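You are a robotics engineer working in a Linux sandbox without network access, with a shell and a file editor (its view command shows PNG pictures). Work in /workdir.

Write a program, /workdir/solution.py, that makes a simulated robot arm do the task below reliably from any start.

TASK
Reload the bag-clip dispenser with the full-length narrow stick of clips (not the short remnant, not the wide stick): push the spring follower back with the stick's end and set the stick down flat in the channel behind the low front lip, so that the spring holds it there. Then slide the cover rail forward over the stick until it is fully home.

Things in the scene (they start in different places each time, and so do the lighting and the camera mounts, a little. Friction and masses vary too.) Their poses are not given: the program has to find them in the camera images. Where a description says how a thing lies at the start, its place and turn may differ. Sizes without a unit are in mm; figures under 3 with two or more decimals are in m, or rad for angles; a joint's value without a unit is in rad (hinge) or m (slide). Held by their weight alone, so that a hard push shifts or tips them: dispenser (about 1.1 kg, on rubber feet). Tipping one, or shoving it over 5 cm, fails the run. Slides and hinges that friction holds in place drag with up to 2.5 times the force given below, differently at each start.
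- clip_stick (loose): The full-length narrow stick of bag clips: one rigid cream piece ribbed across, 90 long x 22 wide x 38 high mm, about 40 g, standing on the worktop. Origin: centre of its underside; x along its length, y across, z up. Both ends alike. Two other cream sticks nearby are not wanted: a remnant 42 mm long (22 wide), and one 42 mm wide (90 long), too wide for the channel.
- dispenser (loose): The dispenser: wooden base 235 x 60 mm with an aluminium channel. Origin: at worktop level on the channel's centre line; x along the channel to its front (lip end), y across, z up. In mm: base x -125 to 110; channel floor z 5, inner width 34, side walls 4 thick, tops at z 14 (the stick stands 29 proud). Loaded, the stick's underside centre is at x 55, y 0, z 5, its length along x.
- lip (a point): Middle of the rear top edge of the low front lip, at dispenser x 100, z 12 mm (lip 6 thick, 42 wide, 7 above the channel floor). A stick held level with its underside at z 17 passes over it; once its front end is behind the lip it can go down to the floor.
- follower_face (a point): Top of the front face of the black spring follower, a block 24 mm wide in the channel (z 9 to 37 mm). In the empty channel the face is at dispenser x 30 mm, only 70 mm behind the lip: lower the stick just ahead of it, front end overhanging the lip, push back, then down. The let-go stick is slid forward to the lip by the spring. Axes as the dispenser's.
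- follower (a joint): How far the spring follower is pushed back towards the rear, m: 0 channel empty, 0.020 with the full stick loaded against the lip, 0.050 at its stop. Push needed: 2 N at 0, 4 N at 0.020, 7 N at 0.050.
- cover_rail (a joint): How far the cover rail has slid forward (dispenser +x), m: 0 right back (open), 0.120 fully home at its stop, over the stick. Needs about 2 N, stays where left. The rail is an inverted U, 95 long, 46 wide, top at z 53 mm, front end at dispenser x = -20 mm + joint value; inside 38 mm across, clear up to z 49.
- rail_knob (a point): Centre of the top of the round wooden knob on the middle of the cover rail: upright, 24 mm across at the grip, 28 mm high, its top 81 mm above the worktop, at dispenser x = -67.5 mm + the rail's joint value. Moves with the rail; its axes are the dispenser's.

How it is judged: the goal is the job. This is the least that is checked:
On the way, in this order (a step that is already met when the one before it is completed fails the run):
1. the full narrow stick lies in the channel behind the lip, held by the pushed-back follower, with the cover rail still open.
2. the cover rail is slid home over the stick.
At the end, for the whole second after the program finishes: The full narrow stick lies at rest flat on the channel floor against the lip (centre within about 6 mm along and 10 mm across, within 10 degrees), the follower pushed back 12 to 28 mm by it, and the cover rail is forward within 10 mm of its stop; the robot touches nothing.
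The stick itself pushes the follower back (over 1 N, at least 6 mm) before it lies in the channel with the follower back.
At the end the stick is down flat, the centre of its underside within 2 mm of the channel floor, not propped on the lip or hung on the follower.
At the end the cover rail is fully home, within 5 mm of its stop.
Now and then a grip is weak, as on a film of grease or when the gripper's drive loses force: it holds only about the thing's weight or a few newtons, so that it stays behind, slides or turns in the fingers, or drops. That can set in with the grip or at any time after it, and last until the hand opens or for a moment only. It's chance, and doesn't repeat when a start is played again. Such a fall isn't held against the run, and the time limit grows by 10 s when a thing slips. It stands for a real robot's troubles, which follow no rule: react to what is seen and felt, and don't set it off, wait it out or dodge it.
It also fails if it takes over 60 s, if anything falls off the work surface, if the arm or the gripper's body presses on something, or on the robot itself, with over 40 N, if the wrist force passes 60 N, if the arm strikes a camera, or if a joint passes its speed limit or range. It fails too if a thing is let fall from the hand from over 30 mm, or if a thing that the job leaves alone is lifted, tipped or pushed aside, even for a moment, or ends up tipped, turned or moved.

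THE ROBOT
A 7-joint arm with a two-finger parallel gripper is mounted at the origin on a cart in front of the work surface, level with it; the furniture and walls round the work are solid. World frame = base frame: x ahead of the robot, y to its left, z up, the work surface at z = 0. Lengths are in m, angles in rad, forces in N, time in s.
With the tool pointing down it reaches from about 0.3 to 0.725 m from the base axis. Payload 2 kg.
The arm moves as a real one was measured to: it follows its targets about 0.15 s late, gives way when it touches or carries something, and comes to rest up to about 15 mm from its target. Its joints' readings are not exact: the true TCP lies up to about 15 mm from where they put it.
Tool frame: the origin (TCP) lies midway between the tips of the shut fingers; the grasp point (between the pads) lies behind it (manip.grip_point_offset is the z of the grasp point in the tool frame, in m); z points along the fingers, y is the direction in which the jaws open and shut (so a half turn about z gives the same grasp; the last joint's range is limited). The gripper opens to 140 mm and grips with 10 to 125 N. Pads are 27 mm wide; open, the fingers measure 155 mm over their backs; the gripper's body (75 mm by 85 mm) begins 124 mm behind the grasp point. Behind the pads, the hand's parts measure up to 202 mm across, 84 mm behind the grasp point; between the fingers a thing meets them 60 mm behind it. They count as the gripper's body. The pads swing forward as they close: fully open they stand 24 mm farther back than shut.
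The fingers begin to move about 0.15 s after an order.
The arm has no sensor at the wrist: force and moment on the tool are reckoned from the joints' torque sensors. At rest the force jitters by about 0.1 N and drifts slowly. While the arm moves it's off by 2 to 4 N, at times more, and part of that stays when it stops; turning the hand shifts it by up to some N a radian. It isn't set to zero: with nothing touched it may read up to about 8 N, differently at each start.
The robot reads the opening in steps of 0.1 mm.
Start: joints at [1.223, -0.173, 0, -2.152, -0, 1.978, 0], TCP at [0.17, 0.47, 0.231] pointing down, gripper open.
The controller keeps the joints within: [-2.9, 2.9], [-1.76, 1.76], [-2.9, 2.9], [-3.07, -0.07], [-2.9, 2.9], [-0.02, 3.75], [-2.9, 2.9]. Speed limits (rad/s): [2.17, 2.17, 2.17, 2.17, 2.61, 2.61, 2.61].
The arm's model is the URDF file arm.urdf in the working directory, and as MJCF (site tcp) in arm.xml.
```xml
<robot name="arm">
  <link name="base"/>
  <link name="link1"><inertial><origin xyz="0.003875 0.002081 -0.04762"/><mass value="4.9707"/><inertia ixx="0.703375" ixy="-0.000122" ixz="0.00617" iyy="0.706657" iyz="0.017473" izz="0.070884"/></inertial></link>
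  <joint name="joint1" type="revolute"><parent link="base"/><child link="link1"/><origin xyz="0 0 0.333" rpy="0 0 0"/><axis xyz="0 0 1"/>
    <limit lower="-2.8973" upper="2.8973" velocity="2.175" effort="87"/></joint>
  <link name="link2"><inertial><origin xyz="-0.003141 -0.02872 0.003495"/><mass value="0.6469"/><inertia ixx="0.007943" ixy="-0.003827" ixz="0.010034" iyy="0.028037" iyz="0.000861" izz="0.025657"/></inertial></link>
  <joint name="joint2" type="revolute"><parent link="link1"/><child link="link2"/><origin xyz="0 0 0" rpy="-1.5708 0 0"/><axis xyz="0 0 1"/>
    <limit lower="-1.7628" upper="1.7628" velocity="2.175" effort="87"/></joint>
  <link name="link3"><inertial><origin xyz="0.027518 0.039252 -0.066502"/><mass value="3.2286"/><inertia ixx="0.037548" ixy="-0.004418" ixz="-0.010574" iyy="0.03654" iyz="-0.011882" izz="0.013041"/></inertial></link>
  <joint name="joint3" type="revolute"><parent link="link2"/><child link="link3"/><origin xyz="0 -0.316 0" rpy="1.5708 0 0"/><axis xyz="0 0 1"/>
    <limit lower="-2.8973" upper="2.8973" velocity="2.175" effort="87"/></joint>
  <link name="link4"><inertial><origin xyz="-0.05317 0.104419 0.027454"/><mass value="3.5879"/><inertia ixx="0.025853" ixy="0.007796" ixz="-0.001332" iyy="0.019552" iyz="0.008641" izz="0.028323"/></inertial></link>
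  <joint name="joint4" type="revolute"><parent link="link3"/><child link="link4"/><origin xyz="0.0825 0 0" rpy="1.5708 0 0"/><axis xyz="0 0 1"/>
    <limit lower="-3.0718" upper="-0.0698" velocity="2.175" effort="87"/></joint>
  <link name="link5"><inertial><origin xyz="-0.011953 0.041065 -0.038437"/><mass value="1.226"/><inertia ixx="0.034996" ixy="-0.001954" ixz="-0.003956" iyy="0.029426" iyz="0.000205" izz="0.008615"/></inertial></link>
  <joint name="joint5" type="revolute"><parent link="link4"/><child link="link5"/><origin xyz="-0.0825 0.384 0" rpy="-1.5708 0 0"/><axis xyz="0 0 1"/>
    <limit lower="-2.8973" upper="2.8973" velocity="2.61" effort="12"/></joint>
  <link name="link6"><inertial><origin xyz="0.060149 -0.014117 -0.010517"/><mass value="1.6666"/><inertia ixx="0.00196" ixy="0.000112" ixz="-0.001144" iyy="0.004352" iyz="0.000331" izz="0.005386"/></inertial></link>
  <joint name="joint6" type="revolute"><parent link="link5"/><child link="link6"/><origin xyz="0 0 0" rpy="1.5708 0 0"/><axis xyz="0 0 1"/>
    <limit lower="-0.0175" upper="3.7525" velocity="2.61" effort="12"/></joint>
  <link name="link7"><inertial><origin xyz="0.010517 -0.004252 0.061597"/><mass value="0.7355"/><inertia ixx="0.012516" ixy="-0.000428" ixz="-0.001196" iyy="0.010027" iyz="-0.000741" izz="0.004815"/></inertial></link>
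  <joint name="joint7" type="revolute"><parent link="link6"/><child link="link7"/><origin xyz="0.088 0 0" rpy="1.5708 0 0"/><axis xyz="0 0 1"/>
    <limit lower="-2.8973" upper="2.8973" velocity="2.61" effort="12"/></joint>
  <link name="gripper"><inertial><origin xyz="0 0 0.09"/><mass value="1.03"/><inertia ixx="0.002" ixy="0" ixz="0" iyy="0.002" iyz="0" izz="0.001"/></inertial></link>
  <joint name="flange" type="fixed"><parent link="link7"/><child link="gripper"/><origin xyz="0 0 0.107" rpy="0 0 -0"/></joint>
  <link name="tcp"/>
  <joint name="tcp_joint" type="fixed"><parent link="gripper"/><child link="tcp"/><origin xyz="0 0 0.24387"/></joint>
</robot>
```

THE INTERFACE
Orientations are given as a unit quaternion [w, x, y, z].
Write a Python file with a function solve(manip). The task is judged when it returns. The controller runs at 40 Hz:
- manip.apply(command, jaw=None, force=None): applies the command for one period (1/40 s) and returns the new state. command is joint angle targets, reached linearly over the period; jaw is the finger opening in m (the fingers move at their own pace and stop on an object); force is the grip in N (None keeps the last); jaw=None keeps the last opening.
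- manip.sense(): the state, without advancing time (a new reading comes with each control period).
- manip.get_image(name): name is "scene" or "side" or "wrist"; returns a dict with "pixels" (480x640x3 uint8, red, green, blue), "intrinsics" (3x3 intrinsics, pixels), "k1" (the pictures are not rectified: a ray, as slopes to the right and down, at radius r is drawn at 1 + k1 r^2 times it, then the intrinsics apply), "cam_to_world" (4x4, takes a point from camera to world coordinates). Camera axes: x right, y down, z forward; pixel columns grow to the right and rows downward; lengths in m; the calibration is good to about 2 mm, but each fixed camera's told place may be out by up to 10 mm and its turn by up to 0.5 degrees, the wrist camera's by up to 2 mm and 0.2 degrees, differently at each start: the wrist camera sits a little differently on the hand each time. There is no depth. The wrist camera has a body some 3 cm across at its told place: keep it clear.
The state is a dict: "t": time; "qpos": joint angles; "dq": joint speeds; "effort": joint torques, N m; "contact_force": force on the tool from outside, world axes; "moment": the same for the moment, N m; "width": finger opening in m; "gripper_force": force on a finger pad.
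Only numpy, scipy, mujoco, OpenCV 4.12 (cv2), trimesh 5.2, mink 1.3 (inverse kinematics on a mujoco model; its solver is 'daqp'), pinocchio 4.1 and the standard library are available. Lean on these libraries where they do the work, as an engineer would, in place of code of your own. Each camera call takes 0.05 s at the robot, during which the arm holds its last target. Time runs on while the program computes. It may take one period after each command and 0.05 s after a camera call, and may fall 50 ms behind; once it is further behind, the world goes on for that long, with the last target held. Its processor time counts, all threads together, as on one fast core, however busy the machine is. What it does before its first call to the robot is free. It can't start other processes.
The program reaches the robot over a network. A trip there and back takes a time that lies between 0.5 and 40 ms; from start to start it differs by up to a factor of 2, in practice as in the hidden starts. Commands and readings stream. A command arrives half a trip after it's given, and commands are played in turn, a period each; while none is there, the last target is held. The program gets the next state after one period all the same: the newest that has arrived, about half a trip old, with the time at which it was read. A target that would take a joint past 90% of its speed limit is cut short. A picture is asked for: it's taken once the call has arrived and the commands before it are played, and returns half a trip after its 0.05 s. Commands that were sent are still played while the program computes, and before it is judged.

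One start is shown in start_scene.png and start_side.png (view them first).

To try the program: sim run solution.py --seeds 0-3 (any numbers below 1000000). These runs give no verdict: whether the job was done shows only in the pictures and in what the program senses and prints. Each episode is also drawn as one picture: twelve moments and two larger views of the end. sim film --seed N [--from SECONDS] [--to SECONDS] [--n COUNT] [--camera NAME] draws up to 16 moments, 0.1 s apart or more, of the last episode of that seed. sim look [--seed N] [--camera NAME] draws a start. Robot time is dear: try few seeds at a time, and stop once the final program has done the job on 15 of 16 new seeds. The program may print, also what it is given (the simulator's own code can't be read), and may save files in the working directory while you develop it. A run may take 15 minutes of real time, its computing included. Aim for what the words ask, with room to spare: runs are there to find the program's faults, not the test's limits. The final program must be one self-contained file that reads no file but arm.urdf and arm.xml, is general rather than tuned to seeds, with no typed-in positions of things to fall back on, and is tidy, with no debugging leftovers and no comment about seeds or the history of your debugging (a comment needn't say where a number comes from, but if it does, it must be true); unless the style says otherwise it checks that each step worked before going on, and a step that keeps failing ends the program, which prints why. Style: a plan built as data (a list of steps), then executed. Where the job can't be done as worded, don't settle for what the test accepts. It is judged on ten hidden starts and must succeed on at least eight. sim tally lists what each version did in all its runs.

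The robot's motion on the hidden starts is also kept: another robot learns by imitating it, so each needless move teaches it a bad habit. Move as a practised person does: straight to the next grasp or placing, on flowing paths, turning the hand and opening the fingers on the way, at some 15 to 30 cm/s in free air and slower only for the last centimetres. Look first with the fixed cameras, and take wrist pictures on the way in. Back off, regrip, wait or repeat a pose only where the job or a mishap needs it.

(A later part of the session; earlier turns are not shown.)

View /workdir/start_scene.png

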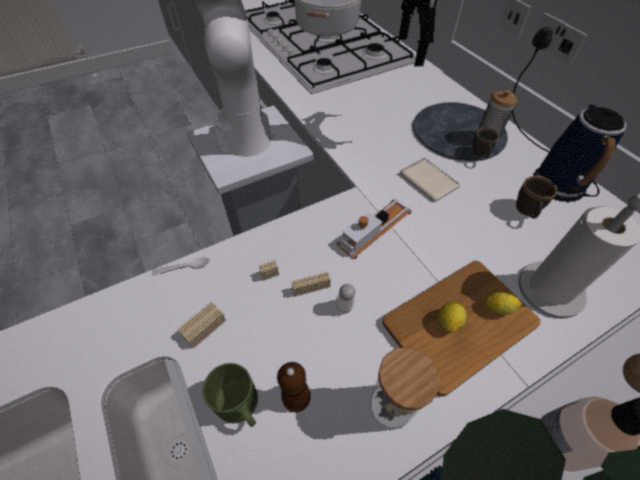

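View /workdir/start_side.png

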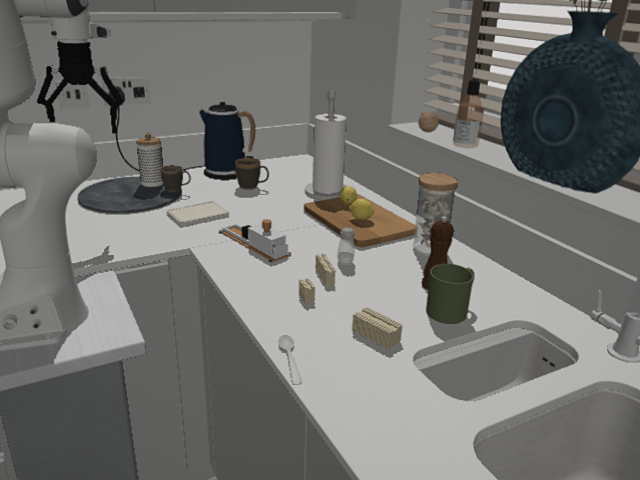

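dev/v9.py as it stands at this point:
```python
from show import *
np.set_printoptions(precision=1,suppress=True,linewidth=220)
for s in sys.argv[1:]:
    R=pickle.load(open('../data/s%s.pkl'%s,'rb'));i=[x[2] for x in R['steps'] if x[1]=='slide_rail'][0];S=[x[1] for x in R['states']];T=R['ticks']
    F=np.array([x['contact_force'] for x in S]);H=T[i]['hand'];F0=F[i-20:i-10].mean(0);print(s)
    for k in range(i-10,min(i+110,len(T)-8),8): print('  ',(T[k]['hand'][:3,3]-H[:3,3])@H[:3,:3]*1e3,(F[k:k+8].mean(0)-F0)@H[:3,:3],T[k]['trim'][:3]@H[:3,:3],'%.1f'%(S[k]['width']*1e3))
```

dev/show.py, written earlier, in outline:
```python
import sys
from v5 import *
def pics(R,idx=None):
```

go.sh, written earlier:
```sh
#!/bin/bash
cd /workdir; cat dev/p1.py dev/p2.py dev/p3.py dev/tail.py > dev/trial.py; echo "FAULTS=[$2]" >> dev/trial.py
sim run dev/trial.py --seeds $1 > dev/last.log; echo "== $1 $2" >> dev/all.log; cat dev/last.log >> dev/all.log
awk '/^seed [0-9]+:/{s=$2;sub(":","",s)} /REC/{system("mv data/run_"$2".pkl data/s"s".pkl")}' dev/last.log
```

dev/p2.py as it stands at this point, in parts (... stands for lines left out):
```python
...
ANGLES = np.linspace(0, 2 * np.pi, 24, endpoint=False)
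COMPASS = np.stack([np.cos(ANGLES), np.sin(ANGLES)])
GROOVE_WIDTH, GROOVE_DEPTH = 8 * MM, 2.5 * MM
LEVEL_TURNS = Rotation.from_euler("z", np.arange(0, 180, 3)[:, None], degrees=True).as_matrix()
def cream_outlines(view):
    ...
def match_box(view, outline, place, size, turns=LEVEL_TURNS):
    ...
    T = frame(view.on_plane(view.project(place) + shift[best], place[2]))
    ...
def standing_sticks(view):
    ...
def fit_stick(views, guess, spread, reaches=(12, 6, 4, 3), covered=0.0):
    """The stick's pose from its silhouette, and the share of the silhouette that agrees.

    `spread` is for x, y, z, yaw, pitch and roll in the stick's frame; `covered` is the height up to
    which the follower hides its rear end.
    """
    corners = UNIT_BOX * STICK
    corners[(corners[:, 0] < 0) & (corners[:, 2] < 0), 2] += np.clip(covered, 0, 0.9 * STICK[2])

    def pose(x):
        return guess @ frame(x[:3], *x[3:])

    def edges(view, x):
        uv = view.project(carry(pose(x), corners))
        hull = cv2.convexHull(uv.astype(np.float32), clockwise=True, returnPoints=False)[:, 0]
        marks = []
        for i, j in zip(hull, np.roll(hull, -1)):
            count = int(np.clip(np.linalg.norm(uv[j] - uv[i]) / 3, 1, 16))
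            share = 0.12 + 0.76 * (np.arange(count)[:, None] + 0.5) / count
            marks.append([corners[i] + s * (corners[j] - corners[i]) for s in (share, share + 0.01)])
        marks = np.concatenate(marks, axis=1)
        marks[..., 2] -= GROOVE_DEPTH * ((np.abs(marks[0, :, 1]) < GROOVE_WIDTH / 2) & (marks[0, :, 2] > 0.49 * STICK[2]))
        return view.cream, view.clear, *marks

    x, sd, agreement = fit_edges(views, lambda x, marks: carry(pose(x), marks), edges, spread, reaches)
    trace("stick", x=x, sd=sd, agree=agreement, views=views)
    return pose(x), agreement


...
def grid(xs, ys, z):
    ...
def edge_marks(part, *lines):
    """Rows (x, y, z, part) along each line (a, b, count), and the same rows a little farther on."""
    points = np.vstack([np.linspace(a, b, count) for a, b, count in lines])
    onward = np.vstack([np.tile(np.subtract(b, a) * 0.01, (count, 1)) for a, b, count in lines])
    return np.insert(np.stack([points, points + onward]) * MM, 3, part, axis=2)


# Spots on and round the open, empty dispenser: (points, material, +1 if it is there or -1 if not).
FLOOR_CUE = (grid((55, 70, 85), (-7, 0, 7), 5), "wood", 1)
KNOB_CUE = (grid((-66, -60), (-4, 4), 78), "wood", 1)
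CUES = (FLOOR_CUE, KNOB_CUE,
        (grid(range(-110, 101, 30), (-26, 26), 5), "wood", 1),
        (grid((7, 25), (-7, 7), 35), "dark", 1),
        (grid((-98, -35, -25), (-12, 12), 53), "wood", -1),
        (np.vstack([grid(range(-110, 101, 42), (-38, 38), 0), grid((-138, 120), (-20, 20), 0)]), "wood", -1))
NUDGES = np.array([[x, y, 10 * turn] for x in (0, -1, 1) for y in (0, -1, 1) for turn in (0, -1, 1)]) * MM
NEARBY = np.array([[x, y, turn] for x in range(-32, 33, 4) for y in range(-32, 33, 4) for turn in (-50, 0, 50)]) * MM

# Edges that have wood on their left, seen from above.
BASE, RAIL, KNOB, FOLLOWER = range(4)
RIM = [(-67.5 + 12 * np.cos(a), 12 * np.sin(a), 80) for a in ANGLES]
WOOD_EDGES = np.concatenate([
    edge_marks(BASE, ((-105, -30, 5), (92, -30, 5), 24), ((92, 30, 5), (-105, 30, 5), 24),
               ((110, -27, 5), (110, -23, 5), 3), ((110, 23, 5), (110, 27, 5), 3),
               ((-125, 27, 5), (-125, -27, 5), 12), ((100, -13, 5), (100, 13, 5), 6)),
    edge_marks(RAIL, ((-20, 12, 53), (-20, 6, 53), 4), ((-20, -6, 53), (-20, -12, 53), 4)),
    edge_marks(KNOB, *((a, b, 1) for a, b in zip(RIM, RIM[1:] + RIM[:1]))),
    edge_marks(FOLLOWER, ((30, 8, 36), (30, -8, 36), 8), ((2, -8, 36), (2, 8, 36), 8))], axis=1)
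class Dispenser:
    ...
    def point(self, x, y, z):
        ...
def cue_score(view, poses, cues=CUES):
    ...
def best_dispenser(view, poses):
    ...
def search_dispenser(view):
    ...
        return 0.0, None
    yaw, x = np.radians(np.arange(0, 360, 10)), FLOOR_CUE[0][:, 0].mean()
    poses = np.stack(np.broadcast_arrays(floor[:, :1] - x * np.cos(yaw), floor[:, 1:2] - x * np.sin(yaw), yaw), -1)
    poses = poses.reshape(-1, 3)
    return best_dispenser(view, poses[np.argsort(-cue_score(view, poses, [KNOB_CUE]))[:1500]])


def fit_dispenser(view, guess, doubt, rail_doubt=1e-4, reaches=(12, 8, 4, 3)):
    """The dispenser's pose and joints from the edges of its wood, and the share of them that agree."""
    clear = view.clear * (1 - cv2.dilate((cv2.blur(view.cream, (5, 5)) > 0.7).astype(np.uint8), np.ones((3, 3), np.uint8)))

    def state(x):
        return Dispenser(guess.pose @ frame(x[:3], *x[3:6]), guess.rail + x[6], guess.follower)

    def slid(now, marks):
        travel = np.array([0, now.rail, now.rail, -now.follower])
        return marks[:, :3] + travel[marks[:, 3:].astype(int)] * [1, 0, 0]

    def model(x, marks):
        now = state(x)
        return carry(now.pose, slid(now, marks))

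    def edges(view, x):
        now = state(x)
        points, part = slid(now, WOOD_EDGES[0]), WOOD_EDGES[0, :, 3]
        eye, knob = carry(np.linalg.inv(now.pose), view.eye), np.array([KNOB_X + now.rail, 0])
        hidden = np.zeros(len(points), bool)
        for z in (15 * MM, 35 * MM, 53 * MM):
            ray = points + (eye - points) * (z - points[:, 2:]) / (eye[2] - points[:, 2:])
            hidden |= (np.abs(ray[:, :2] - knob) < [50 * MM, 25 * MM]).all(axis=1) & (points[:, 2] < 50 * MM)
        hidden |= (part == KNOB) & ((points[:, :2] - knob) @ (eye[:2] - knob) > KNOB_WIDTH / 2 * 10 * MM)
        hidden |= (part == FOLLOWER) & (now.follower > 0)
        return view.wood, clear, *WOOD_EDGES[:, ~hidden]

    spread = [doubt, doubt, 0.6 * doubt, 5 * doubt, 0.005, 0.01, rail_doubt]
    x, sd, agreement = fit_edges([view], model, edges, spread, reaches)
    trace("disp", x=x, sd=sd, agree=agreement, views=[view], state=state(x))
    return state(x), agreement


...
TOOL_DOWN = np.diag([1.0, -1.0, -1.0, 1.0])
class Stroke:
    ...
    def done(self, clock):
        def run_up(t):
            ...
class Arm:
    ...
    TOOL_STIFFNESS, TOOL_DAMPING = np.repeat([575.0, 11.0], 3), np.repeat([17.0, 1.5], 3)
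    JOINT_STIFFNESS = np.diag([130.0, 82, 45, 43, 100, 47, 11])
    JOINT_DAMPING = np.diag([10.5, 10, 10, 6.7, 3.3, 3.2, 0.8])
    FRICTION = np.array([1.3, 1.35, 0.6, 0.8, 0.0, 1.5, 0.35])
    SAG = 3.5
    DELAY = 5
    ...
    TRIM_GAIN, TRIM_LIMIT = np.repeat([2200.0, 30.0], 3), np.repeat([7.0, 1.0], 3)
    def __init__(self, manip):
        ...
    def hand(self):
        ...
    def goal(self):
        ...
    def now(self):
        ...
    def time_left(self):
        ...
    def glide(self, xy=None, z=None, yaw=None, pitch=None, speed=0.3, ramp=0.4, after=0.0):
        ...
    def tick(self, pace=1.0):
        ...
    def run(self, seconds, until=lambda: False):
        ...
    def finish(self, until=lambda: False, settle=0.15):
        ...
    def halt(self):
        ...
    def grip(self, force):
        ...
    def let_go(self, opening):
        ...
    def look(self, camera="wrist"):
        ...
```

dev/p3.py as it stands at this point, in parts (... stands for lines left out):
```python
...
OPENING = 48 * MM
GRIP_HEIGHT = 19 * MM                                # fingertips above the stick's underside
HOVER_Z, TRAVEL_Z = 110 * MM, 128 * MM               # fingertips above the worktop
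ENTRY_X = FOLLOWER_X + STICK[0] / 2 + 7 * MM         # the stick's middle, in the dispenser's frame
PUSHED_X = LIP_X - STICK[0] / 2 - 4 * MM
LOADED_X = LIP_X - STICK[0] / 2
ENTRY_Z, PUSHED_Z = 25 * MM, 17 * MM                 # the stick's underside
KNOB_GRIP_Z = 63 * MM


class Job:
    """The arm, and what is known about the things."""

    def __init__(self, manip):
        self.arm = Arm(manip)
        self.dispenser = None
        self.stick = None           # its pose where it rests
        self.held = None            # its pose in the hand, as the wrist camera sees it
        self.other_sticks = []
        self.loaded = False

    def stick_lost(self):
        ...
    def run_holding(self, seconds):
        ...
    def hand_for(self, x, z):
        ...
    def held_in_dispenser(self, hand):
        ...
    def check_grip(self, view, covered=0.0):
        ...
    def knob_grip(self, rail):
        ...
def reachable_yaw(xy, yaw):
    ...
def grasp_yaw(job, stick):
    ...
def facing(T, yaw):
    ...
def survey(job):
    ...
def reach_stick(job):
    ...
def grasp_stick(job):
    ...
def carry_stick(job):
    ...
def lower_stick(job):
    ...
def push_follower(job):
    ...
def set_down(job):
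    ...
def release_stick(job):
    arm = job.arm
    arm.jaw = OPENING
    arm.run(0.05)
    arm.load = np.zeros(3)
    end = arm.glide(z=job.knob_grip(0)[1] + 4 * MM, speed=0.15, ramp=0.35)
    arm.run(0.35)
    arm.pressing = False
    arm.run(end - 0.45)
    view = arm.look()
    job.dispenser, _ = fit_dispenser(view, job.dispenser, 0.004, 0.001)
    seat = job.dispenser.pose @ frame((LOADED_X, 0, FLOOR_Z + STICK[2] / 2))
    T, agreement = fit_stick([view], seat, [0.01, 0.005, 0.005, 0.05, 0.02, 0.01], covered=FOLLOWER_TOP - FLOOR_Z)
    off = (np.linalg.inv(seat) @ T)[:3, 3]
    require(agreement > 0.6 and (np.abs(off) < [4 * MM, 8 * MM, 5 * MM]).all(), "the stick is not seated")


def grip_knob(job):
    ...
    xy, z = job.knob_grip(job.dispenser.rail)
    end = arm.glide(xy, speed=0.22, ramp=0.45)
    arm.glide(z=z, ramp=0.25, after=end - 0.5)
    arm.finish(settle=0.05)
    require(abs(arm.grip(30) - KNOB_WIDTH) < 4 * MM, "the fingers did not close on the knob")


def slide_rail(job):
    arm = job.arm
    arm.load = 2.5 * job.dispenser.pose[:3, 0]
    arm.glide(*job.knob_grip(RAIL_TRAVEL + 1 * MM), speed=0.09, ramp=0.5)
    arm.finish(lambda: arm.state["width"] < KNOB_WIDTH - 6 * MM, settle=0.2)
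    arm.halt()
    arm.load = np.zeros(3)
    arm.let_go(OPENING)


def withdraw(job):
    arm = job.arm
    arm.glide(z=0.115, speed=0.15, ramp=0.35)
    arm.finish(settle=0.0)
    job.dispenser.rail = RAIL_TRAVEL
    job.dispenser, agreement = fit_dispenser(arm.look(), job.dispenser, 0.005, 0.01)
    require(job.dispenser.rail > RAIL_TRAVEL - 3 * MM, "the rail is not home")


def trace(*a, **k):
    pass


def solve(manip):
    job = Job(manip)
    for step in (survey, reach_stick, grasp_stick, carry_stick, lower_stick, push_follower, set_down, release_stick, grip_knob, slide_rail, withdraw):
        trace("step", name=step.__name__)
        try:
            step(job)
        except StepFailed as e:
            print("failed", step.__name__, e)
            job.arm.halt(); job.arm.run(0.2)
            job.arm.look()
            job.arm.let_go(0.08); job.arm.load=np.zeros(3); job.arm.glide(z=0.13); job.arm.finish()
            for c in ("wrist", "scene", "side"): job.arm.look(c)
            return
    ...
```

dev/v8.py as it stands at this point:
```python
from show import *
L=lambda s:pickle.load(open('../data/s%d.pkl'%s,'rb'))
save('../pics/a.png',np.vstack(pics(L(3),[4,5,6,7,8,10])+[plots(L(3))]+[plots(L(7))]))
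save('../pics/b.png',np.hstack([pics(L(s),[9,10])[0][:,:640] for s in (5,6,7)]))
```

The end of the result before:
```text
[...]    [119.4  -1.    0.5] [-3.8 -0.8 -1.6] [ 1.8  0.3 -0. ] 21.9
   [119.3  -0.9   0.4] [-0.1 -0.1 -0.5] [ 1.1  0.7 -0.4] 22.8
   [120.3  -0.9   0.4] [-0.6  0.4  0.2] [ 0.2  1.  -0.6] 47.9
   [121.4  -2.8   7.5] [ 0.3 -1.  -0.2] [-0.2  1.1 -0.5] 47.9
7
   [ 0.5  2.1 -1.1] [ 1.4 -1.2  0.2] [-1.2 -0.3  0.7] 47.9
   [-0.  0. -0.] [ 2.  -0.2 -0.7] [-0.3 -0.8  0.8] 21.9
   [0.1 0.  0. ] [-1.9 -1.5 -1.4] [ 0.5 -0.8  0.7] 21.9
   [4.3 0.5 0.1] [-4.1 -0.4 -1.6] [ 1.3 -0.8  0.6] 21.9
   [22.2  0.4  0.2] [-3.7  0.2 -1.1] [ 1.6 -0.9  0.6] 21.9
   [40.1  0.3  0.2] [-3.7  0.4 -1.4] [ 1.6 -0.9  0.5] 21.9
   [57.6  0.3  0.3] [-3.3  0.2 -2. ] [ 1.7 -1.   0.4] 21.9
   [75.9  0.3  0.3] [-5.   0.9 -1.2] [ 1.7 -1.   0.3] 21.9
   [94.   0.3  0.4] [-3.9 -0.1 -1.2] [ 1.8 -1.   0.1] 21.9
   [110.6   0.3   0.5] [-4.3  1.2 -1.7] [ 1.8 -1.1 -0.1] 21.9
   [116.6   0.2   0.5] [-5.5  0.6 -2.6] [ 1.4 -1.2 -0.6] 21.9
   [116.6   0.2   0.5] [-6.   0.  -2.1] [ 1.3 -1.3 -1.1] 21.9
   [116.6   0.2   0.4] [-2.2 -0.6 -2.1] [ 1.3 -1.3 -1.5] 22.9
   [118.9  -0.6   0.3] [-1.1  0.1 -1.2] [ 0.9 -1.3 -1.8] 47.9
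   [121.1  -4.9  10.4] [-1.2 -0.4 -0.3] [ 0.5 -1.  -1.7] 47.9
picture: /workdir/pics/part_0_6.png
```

```bash
cd /workdir/dev; python - <<'E'
s=open('p2.py').read()
s=s.replace("((-125, 27, 5), (-125, -27, 5), 12)","((-125, 28, 5), (-125, 24, 5), 4), ((-125, -24, 5), (-125, -28, 5), 4)")
s=s.replace("((2, -8, 36), (2, 8, 36), 8)","((3.5, -9, 36), (3.5, -4, 36), 4),\n               ((3.5, 4, 36), (3.5, 9, 36), 4)")
s=s.replace("hidden |= (part == FOLLOWER) & (now.follower > 0)","hidden |= (part == FOLLOWER) & (WOOD_EDGES[0, :, 0] > 10 * MM) & (now.follower > 0)")
s=s.replace('''def fit_dispenser(''','''def slide_search(view, pose, cues, shifts):
    """Of these shifts along the dispenser, the one at which the cues fit best."""
    poses = [*pose[:2, 3], heading(pose)] + shifts[:, None] * [*pose[:2, 0], 0]
    scores = cue_score(view, poses, cues)
    return np.median(shifts[scores > scores.max() - 0.1]), scores.max()


def measure_rail(view, guess):
    """The dispenser, and how sure that is, when its base and its rail may each have slid any way."""
    shift, base_score = slide_search(view, guess.pose, REAR_END_CUES, np.arange(-20, 80) * MM)
    pose = guess.pose @ frame((shift, 0, 0))
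    rail, knob_score = slide_search(view, pose, KNOB_TOP_CUES, np.arange(-8, 128) * MM)
    seen, agreement = fit_dispenser(view, Dispenser(pose, rail, guess.follower), 0.004, 0.005, (8, 4, 3))
    trace("note", shift=shift * 1e3, rail=rail * 1e3, scores=[base_score * 10, knob_score * 10])
    return seen, min(base_score, knob_score, agreement)


def fit_dispenser(''')
s=s.replace('''NUDGES =''','''REAR_END_CUES = ((grid((-123.5, -111, -107, -100), (-27, 27), 5), "wood", 1),
                 (grid((-127, -130, -134, -140), (-27, 27), 5), "wood", -1))
KNOB_TOP_CUES = ((grid((-75, -67.5, -60), (-5, 0, 5), 80), "wood", 1),
                 (grid((-92, -86, -49, -43), (-5, 0, 5), 70), "wood", -1))
NUDGES =''')
s=s.replace("np.clip(covered, 0, 0.9 * STICK[2])","np.clip(covered - 5 * MM, 0, 0.9 * STICK[2])")
open('p2.py','w').write(s)
s=open('p3.py').read()
s=s.replace("KNOB_GRIP_Z = 63","KNOB_GRIP_Z = 59").replace("[1] + 4 * MM","[1] + 7 * MM")
a=s.index('def slide_rail');b=s.index('def trace')
s=s[:a]+'''def slide_rail(job):
    """Bear down on the knob: the rail may drag more than the dispenser's own weight can hold."""
    arm, start = job.arm, job.dispenser
    arm.pressing = True
    arm.load = 2.5 * start.pose[:3, 0] - [0, 0, job.bearing_down]
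    slipped = lambda: arm.state["width"] < KNOB_WIDTH - 6 * MM
    arm.glide(job.knob_grip(RAIL_TRAVEL + 2 * MM)[0], speed=0.09, ramp=0.5, after=0.1)
    require(not arm.run(0.75, slipped), "the knob slipped out of the fingers")
    shift, _ = slide_search(arm.look(), start.pose, REAR_END_CUES, np.arange(-20, 60) * MM)
    trace("note", shift=shift * 1e3, sc=_ * 10)
    require(shift < 10 * MM, "the dispenser slides along with the rail")
    require(not arm.finish(slipped, settle=0.1), "the knob slipped out of the fingers")


def withdraw(job):
    arm = job.arm
    arm.load = np.zeros(3)
    arm.run(0.1)
    arm.jaw = OPENING
    arm.run(0.1)
    arm.glide(z=TRAVEL_Z, speed=0.15, ramp=0.35)
    arm.glide(arm.goal[:2] - 20 * MM * job.dispenser.pose[:2, 0], ramp=0.3, after=0.25)
    arm.run(0.35)
    arm.pressing = False
    arm.finish(settle=0.0)
    job.dispenser, sureness = measure_rail(arm.look(), job.dispenser)
    require(sureness > 0.3, "the rail is not to be seen")
    require(job.dispenser.rail > RAIL_TRAVEL - 3 * MM, "the rail is not home")


'''+s[b:]
s=s.replace("        self.loaded = False\n","        self.loaded = False\n        self.bearing_down = 13.0\n")
s=s.replace("    job.dispenser, _ = fit_dispenser(view, job.dispenser, 0.004, 0.001)","    job.dispenser.follower = FOLLOWER_X + STICK[0] / 2 - LOADED_X\n    job.dispenser, _ = fit_dispenser(view, job.dispenser, 0.004, 0.001)")
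open('p3.py','w').write(s)
E
./go.sh 5,6; grep -A30 -E 'seed|set_down' last.log | grep -v drawn | awk '/seed|peaks/{print;p=0} /lower_stick/{p=1} p'; python v9.py 5 6
./go.sh 8-9 "('carry_stick',1.0,0.3,0.03)"; grep -E 'seed|fail|peaks' last.log; ./go.sh 10-11 "('carry_stick',1.5,0.3,0.03)"; grep -E 'seed|fail|peaks' last.log
cat > v8.py <<'E'
from show import *
L=lambda s:pickle.load(open('../data/s%d.pkl'%s,'rb'))['shots']
save('../pics/a.png',np.vstack([np.hstack([x[1]['pixels'] for x in L(s)[-3:]]) for s in (8,9,10,11)]))
E
python v8.py
```

View /workdir/pics/a.png

```text
seed 5: ran (17.29 s)
  peaks (forces smoothed over 0.04 s; joint_speed as a share of its limit): {'wrist_N': 13.32, 'joint_speed': 0.36}
    6.94 lower_stick
          disp#6 0.96 [ 2.7  1.2 -0.4  6.   0.9  0.   0. ] sd [0.3 0.2 1.1 3.4 4.9 9.9 0.1] [560.7 190.6   2.3] rail -0.7 fol 0.0
          {'rel': '[78.7 -0.4 25.1]'}
          stick#6 0.97 [ 0.  -0.1  0.3 -0.5 -0.7  0.4] sd [ 0.5  0.3  0.8  4.5 31.5  4.8]
    8.03 push_follower
          disp#7 0.83 [-0.5  0.2  0.8 -0.4 -0.2 -8.1 -0. ] sd [0.4 0.2 0.9 3.4 4.7 4.5 0.1] [560.4 190.1   3. ] rail -0.7 fol 24.0
          {'rel': '[51.8 -0.4 15.6]'}
          stick#7 0.89 [-0.5 -0.2  1.6 -0.4  7.8  0.2] sd [ 0.4  0.3  1.5  4.6 51.1  4.9]
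    9.61 set_down
          {'above': '-1.8', 'dF': '4.7', 'rel': '[49.4  2.7  3.3]'}
          stick#8 0.88 [-0.4 -0.3  1.3 -0.1  3.7  0. ] sd [ 0.8  0.3  2.1  4.6 42.9  5. ]
    10.58 release_stick
          disp#9 0.98 [-0.7 -0.4  0.1 -1.7  0.5  0.1  0.6] sd [0.3 0.2 0.9 3.7 4.4 4.7 0.4] [560.7 189.4   3.2] rail -0.1 fol 20.0
          stick#9 0.94 [ 0.8  2.1 -1.2 15.9  5.  -1.3] sd [ 0.5  0.2  1.4  8.4 19.2  8.7]
    11.32 grip_knob
    12.72 slide_rail
          {'shift': '-0.5', 'sc': '10.'}
    14.85 withdraw
          disp#11 0.88 [ 0.8 -1.1 -0.4  2.7  1.   2.5 -2.2] sd [0.3 0.2 1.3 3.6 4.5 6.2 0.7] [561.7 189.    2.8] rail 122.3 fol 20.0
          {'shift': '-1.', 'rail': '124.5', 'scores': '[10. 10.]'}
    done
    REC 4826341478
seed 6: ran (16.77 s)
  peaks (forces smoothed over 0.04 s; joint_speed as a share of its limit): {'wrist_N': 12.99, 'joint_speed': 0.39}
    6.41 lower_stick
          disp#6 0.96 [ 2.8  1.  -0.2  6.3  0.4 -1.1  0. ] sd [0.3 0.2 1.1 3.4 4.9 6.7 0.1] [480.7 147.9   4. ] rail 6.0 fol 0.0
          {'rel': '[79.4 -0.3 23.6]'}
          stick#6 1.00 [-0.2 -0.2  0.6 -0.3  6.6 -0.4] sd [ 0.5  0.3  0.9  4.4 38.5  4.7]
    7.51 push_follower
          disp#7 0.84 [-0.5  0.3  0.4 -0.3  0.1 -5.1 -0. ] sd [0.5 0.2 1.3 3.6 5.  4.6 0.1] [480.3 147.5   4.4] rail 6.0 fol 24.0
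          {'rel': '[51.3  0.  15.4]'}
          stick#7 1.00 [-0.9 -0.4  1.9  0.1 14.7 -0.2] sd [ 0.4  0.3  1.6  4.5 45.3  4.9]
    9.10 set_down
          {'above': '-2.2', 'dF': '7.3', 'rel': '[50.1  1.5  2.8]'}
          stick#8 0.97 [-0.5 -0.2  1.4  0.8 10.  -0.2] sd [ 0.9  0.3  2.4  4.7 44.8  5. ]
    10.09 release_stick
          disp#9 0.88 [-0.5 -0.3 -0.4 -0.3 -0.  -0.7 -0.1] sd [0.6 0.2 1.1 3.1 4.7 4.8 0.8] [480.6 147.    4. ] rail 6.0 fol 20.0
          stick#9 0.90 [ 0.8  0.2 -1.3 14.1  6.7 -3.9] sd [ 0.5  0.2  1.5  7.3 19.1  8.8]
    10.83 grip_knob
    12.21 slide_rail
          {'shift': '-0.5', 'sc': '10.'}
    14.31 withdraw
          disp#11 0.88 [ 1.4 -1.4 -0.1  2.9  0.9  1.4 -2.2] sd [0.3 0.2 1.3 3.3 4.6 6.  0.8] [482.1 148.3   3.9] rail 122.3 fol 20.0
          {'shift': '0.', 'rail': '124.5', 'scores': '[10. 10.]'}
    done
    REC 4826752083
2 run
5
   [ 0.4  2.5 -1.2] [0.2 0.1 1. ] [-0.6 -0.5  0.8] 47.9
   [-0.  0. -0.] [1.1 0.3 0.2] [-0.1 -1.   0.9] 22.1
   [ 0.   0.2 -0.3] [-1.1 -0.8  7.8] [ 0.4 -1.   0.9] 22.1
   [ 0.3  0.5 -0.4] [-5.7 -1.5 10.1] [ 0.9 -1.   0.9] 22.1
   [ 9.6  0.3 -0.3] [-5.4 -0.7 10.8] [ 1.6 -1.   0.9] 22.1
   [36.4  0.4 -0.3] [-4.2 -0.1 11.8] [ 2.  -1.   0.9] 22.1
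   [47.5  0.4 -0.2] [-5.  -0.4 11.6] [ 1.7 -1.1  0.9] 22.1
   [63.3  0.4 -0.2] [-4.9 -0.2 11.9] [ 2.1 -1.1  0.9] 22.1
   [83.1  0.5 -0.1] [-4.6 -0.4 11.2] [ 2.4 -1.1  0.9] 22.1
   [101.3   0.6  -0. ] [-4.9  0.1 12. ] [ 2.6 -1.2  0.9] 22.1
   [117.1   0.6   0.1] [-5.6  0.  11.7] [ 2.9 -1.3  0.9] 22.1
   [121.2   0.6   0.1] [-7.8  0.6 13. ] [ 3.2 -1.5  0.9] 22.1
   [121.3   0.5   0.2] [-4.7  0.4  3.5] [ 4.1 -1.7  0.9] 22.1
   [124.3   0.3   0.5] [ 1.  -0.3 -0.6] [ 4.7 -1.8  0.9] 32.1
   [133.3  -5.3  12.1] [ 1.1 -0.8  0.1] [ 4.  -1.6  0.9] 47.9
6
   [ 0.2  2.5 -0.8] [ 0.5  0.5 -0.1] [-1.3 -1.2  1. ] 47.9
   [-0. -0.  0.] [ 0.4  1.2 -1.4] [-0.3 -1.8  1.2] 22.0
   [ 0.   0.1 -0.1] [-2.9  0.2  6.3] [ 0.6 -1.9  1.2] 22.0
   [ 0.3  0.3 -0.2] [-6.2 -1.   8.7] [ 1.5 -2.   1.2] 22.0
   [ 9.6  0.1 -0.3] [-4.9  0.8  9.8] [ 2.3 -2.1  1.2] 22.0
   [37.8  0.1 -0.2] [-4.6  1.2 10.9] [ 2.7 -2.1  1.2] 22.0
   [48.1  0.1 -0.2] [-6.1  1.4  9.6] [ 2.4 -2.2  1.2] 22.0
   [63.2  0.2 -0.1] [-5.8  0.9 10.3] [ 2.9 -2.2  1.2] 22.0
   [83.2  0.2 -0. ] [-5.5  1.1  9.9] [ 3.4 -2.2  1.2] 22.0
   [101.6   0.2   0. ] [-4.5  1.6 10. ] [ 3.7 -2.2  1.2] 22.0
   [115.    0.2   0.1] [-6.5  1.1 10. ] [ 4.  -2.3  1.2] 22.0
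   [115.7   0.    0.1] [-7.2  0.7  9.4] [ 4.7 -2.3  1.2] 22.0
   [115.9  -0.1   0.3] [-3.1  0.4 -0.1] [ 5.8 -2.4  1.2] 22.0
   [122.3  -0.9   1.4] [ 0.5 -0.5  0.4] [ 6.  -2.3  1.2] 40.2
   [129.7  -7.8  16.9] [ 0.7 -0.8 -0.3] [ 5.3 -2.   1.2] 47.9
seed 8: ran (6.1 s)
  peaks (forces smoothed over 0.04 s; joint_speed as a share of its limit): {'wrist_N': 1.87, 'joint_speed': 0.34}
    failed reach_stick the wrist camera does not find the full narrow stick there
seed 9: ran (9.72 s)
  peaks (forces smoothed over 0.04 s; joint_speed as a share of its limit): {'wrist_N': 4.45, 'joint_speed': 0.37}
    failed carry_stick the stick slipped out of the fingers
seed 8 drawn, picture: /workdir/pics/film_42_8.png
seed 9 drawn, picture: /workdir/pics/film_42_9.png
seed 10: ran (10.24 s)
  peaks (forces smoothed over 0.04 s; joint_speed as a share of its limit): {'wrist_N': 4.1, 'joint_speed': 0.41}
    failed carry_stick the stick slipped out of the fingers
seed 11: ran (10.1 s)
  peaks (forces smoothed over 0.04 s; joint_speed as a share of its limit): {'wrist_N': 4.29, 'joint_speed': 0.38}
    failed carry_stick the stick slipped out of the fingers
seed 10 drawn, picture: /workdir/pics/film_44_10.png
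seed 11 drawn, picture: /workdir/pics/film_44_11.png
```

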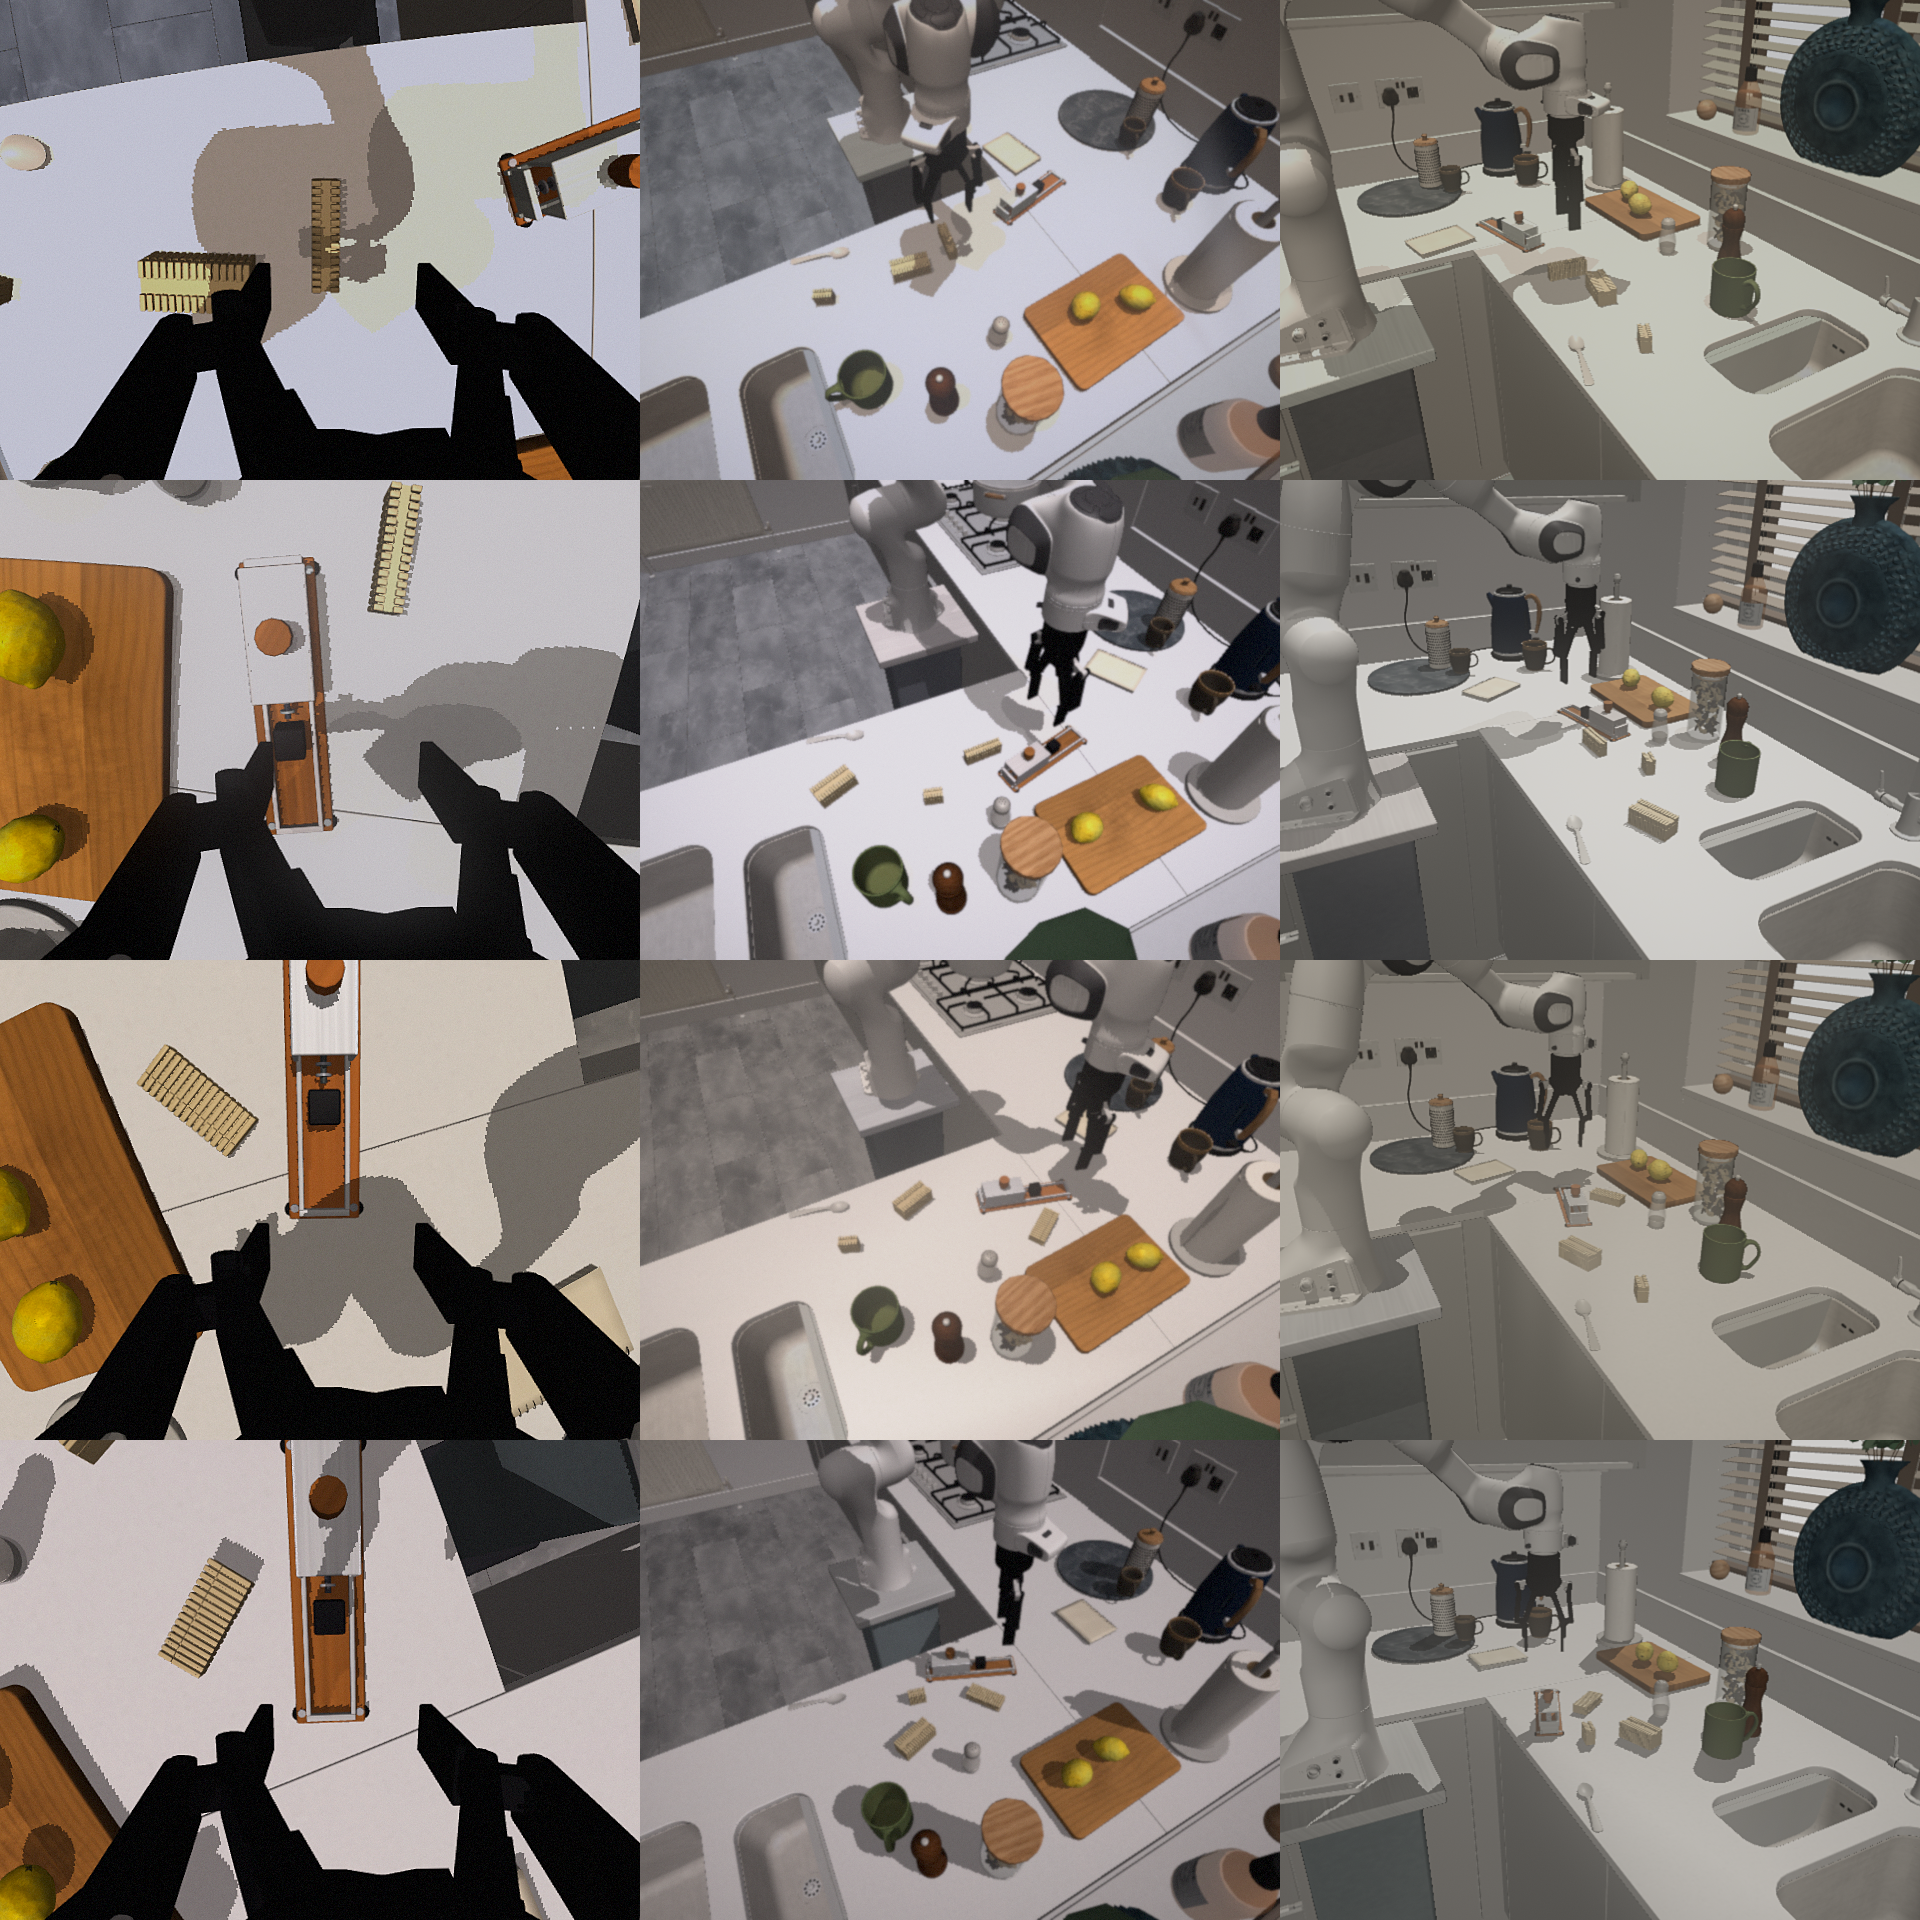

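```bash
cd /workdir/dev; cat > v8.py <<'E'
from show import *
L=lambda s:pickle.load(open('../data/s%d.pkl'%s,'rb'))['shots']
z=lambda p,x,y:cv2.resize(p[y-70:y+70,x-70:x+70],None,fx=4,fy=4,interpolation=cv2.INTER_CUBIC)
def ch(p):
    rgb=p.astype(np.float32)+6;c=rgb[::8,::8].reshape(-1,3);b=c.min(1);w=np.median(c[b>=np.percentile(b,75)],0);l=cv2.GaussianBlur(np.log(rgb/w),(5,5),.8);return l[...,0]-l[...,1],l[...,1]-l[...,2],l[...,0]
p=L(8)[-3][1]['pixels'];r,y,l=ch(p);g=lambda a:cv2.applyColorMap(np.clip((a+.1)*300,0,255).astype(np.uint8),cv2.COLORMAP_TURBO)[...,::-1]
for n,(u,v) in dict(sh=(250,180),sh2=(390,170),lit2=(450,150),stick=(326,200),stick2=(326,280),wide_lit=(180,285),wide_sh=(230,275),wood=(560,135)).items(): print(n,[round(float(a[v-2:v+3,u-2:u+3].mean()),2) for a in (r,y,l)])
save('../pics/a.png',np.vstack([np.hstack([z(L(10)[-3][1]['pixels'],198,140),z(L(11)[-3][1]['pixels'],207,177),z(L(9)[-3][1]['pixels'],395,70),z(p,190,280)])[:,:1920],np.hstack([p,g(r),g(y)])]))
E
python v8.py
```

View /workdir/pics/a.png

```text
sh [0.11, 0.15, -0.29]
sh2 [0.1, 0.15, -0.57]
lit2 [0.0, 0.12, -0.0]
stick [0.21, 0.43, -0.34]
stick2 [0.22, 0.44, -0.38]
wide_lit [0.03, 0.42, 0.0]
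wide_sh [0.22, 0.45, -0.43]
wood [0.05, 0.19, -0.09]
```

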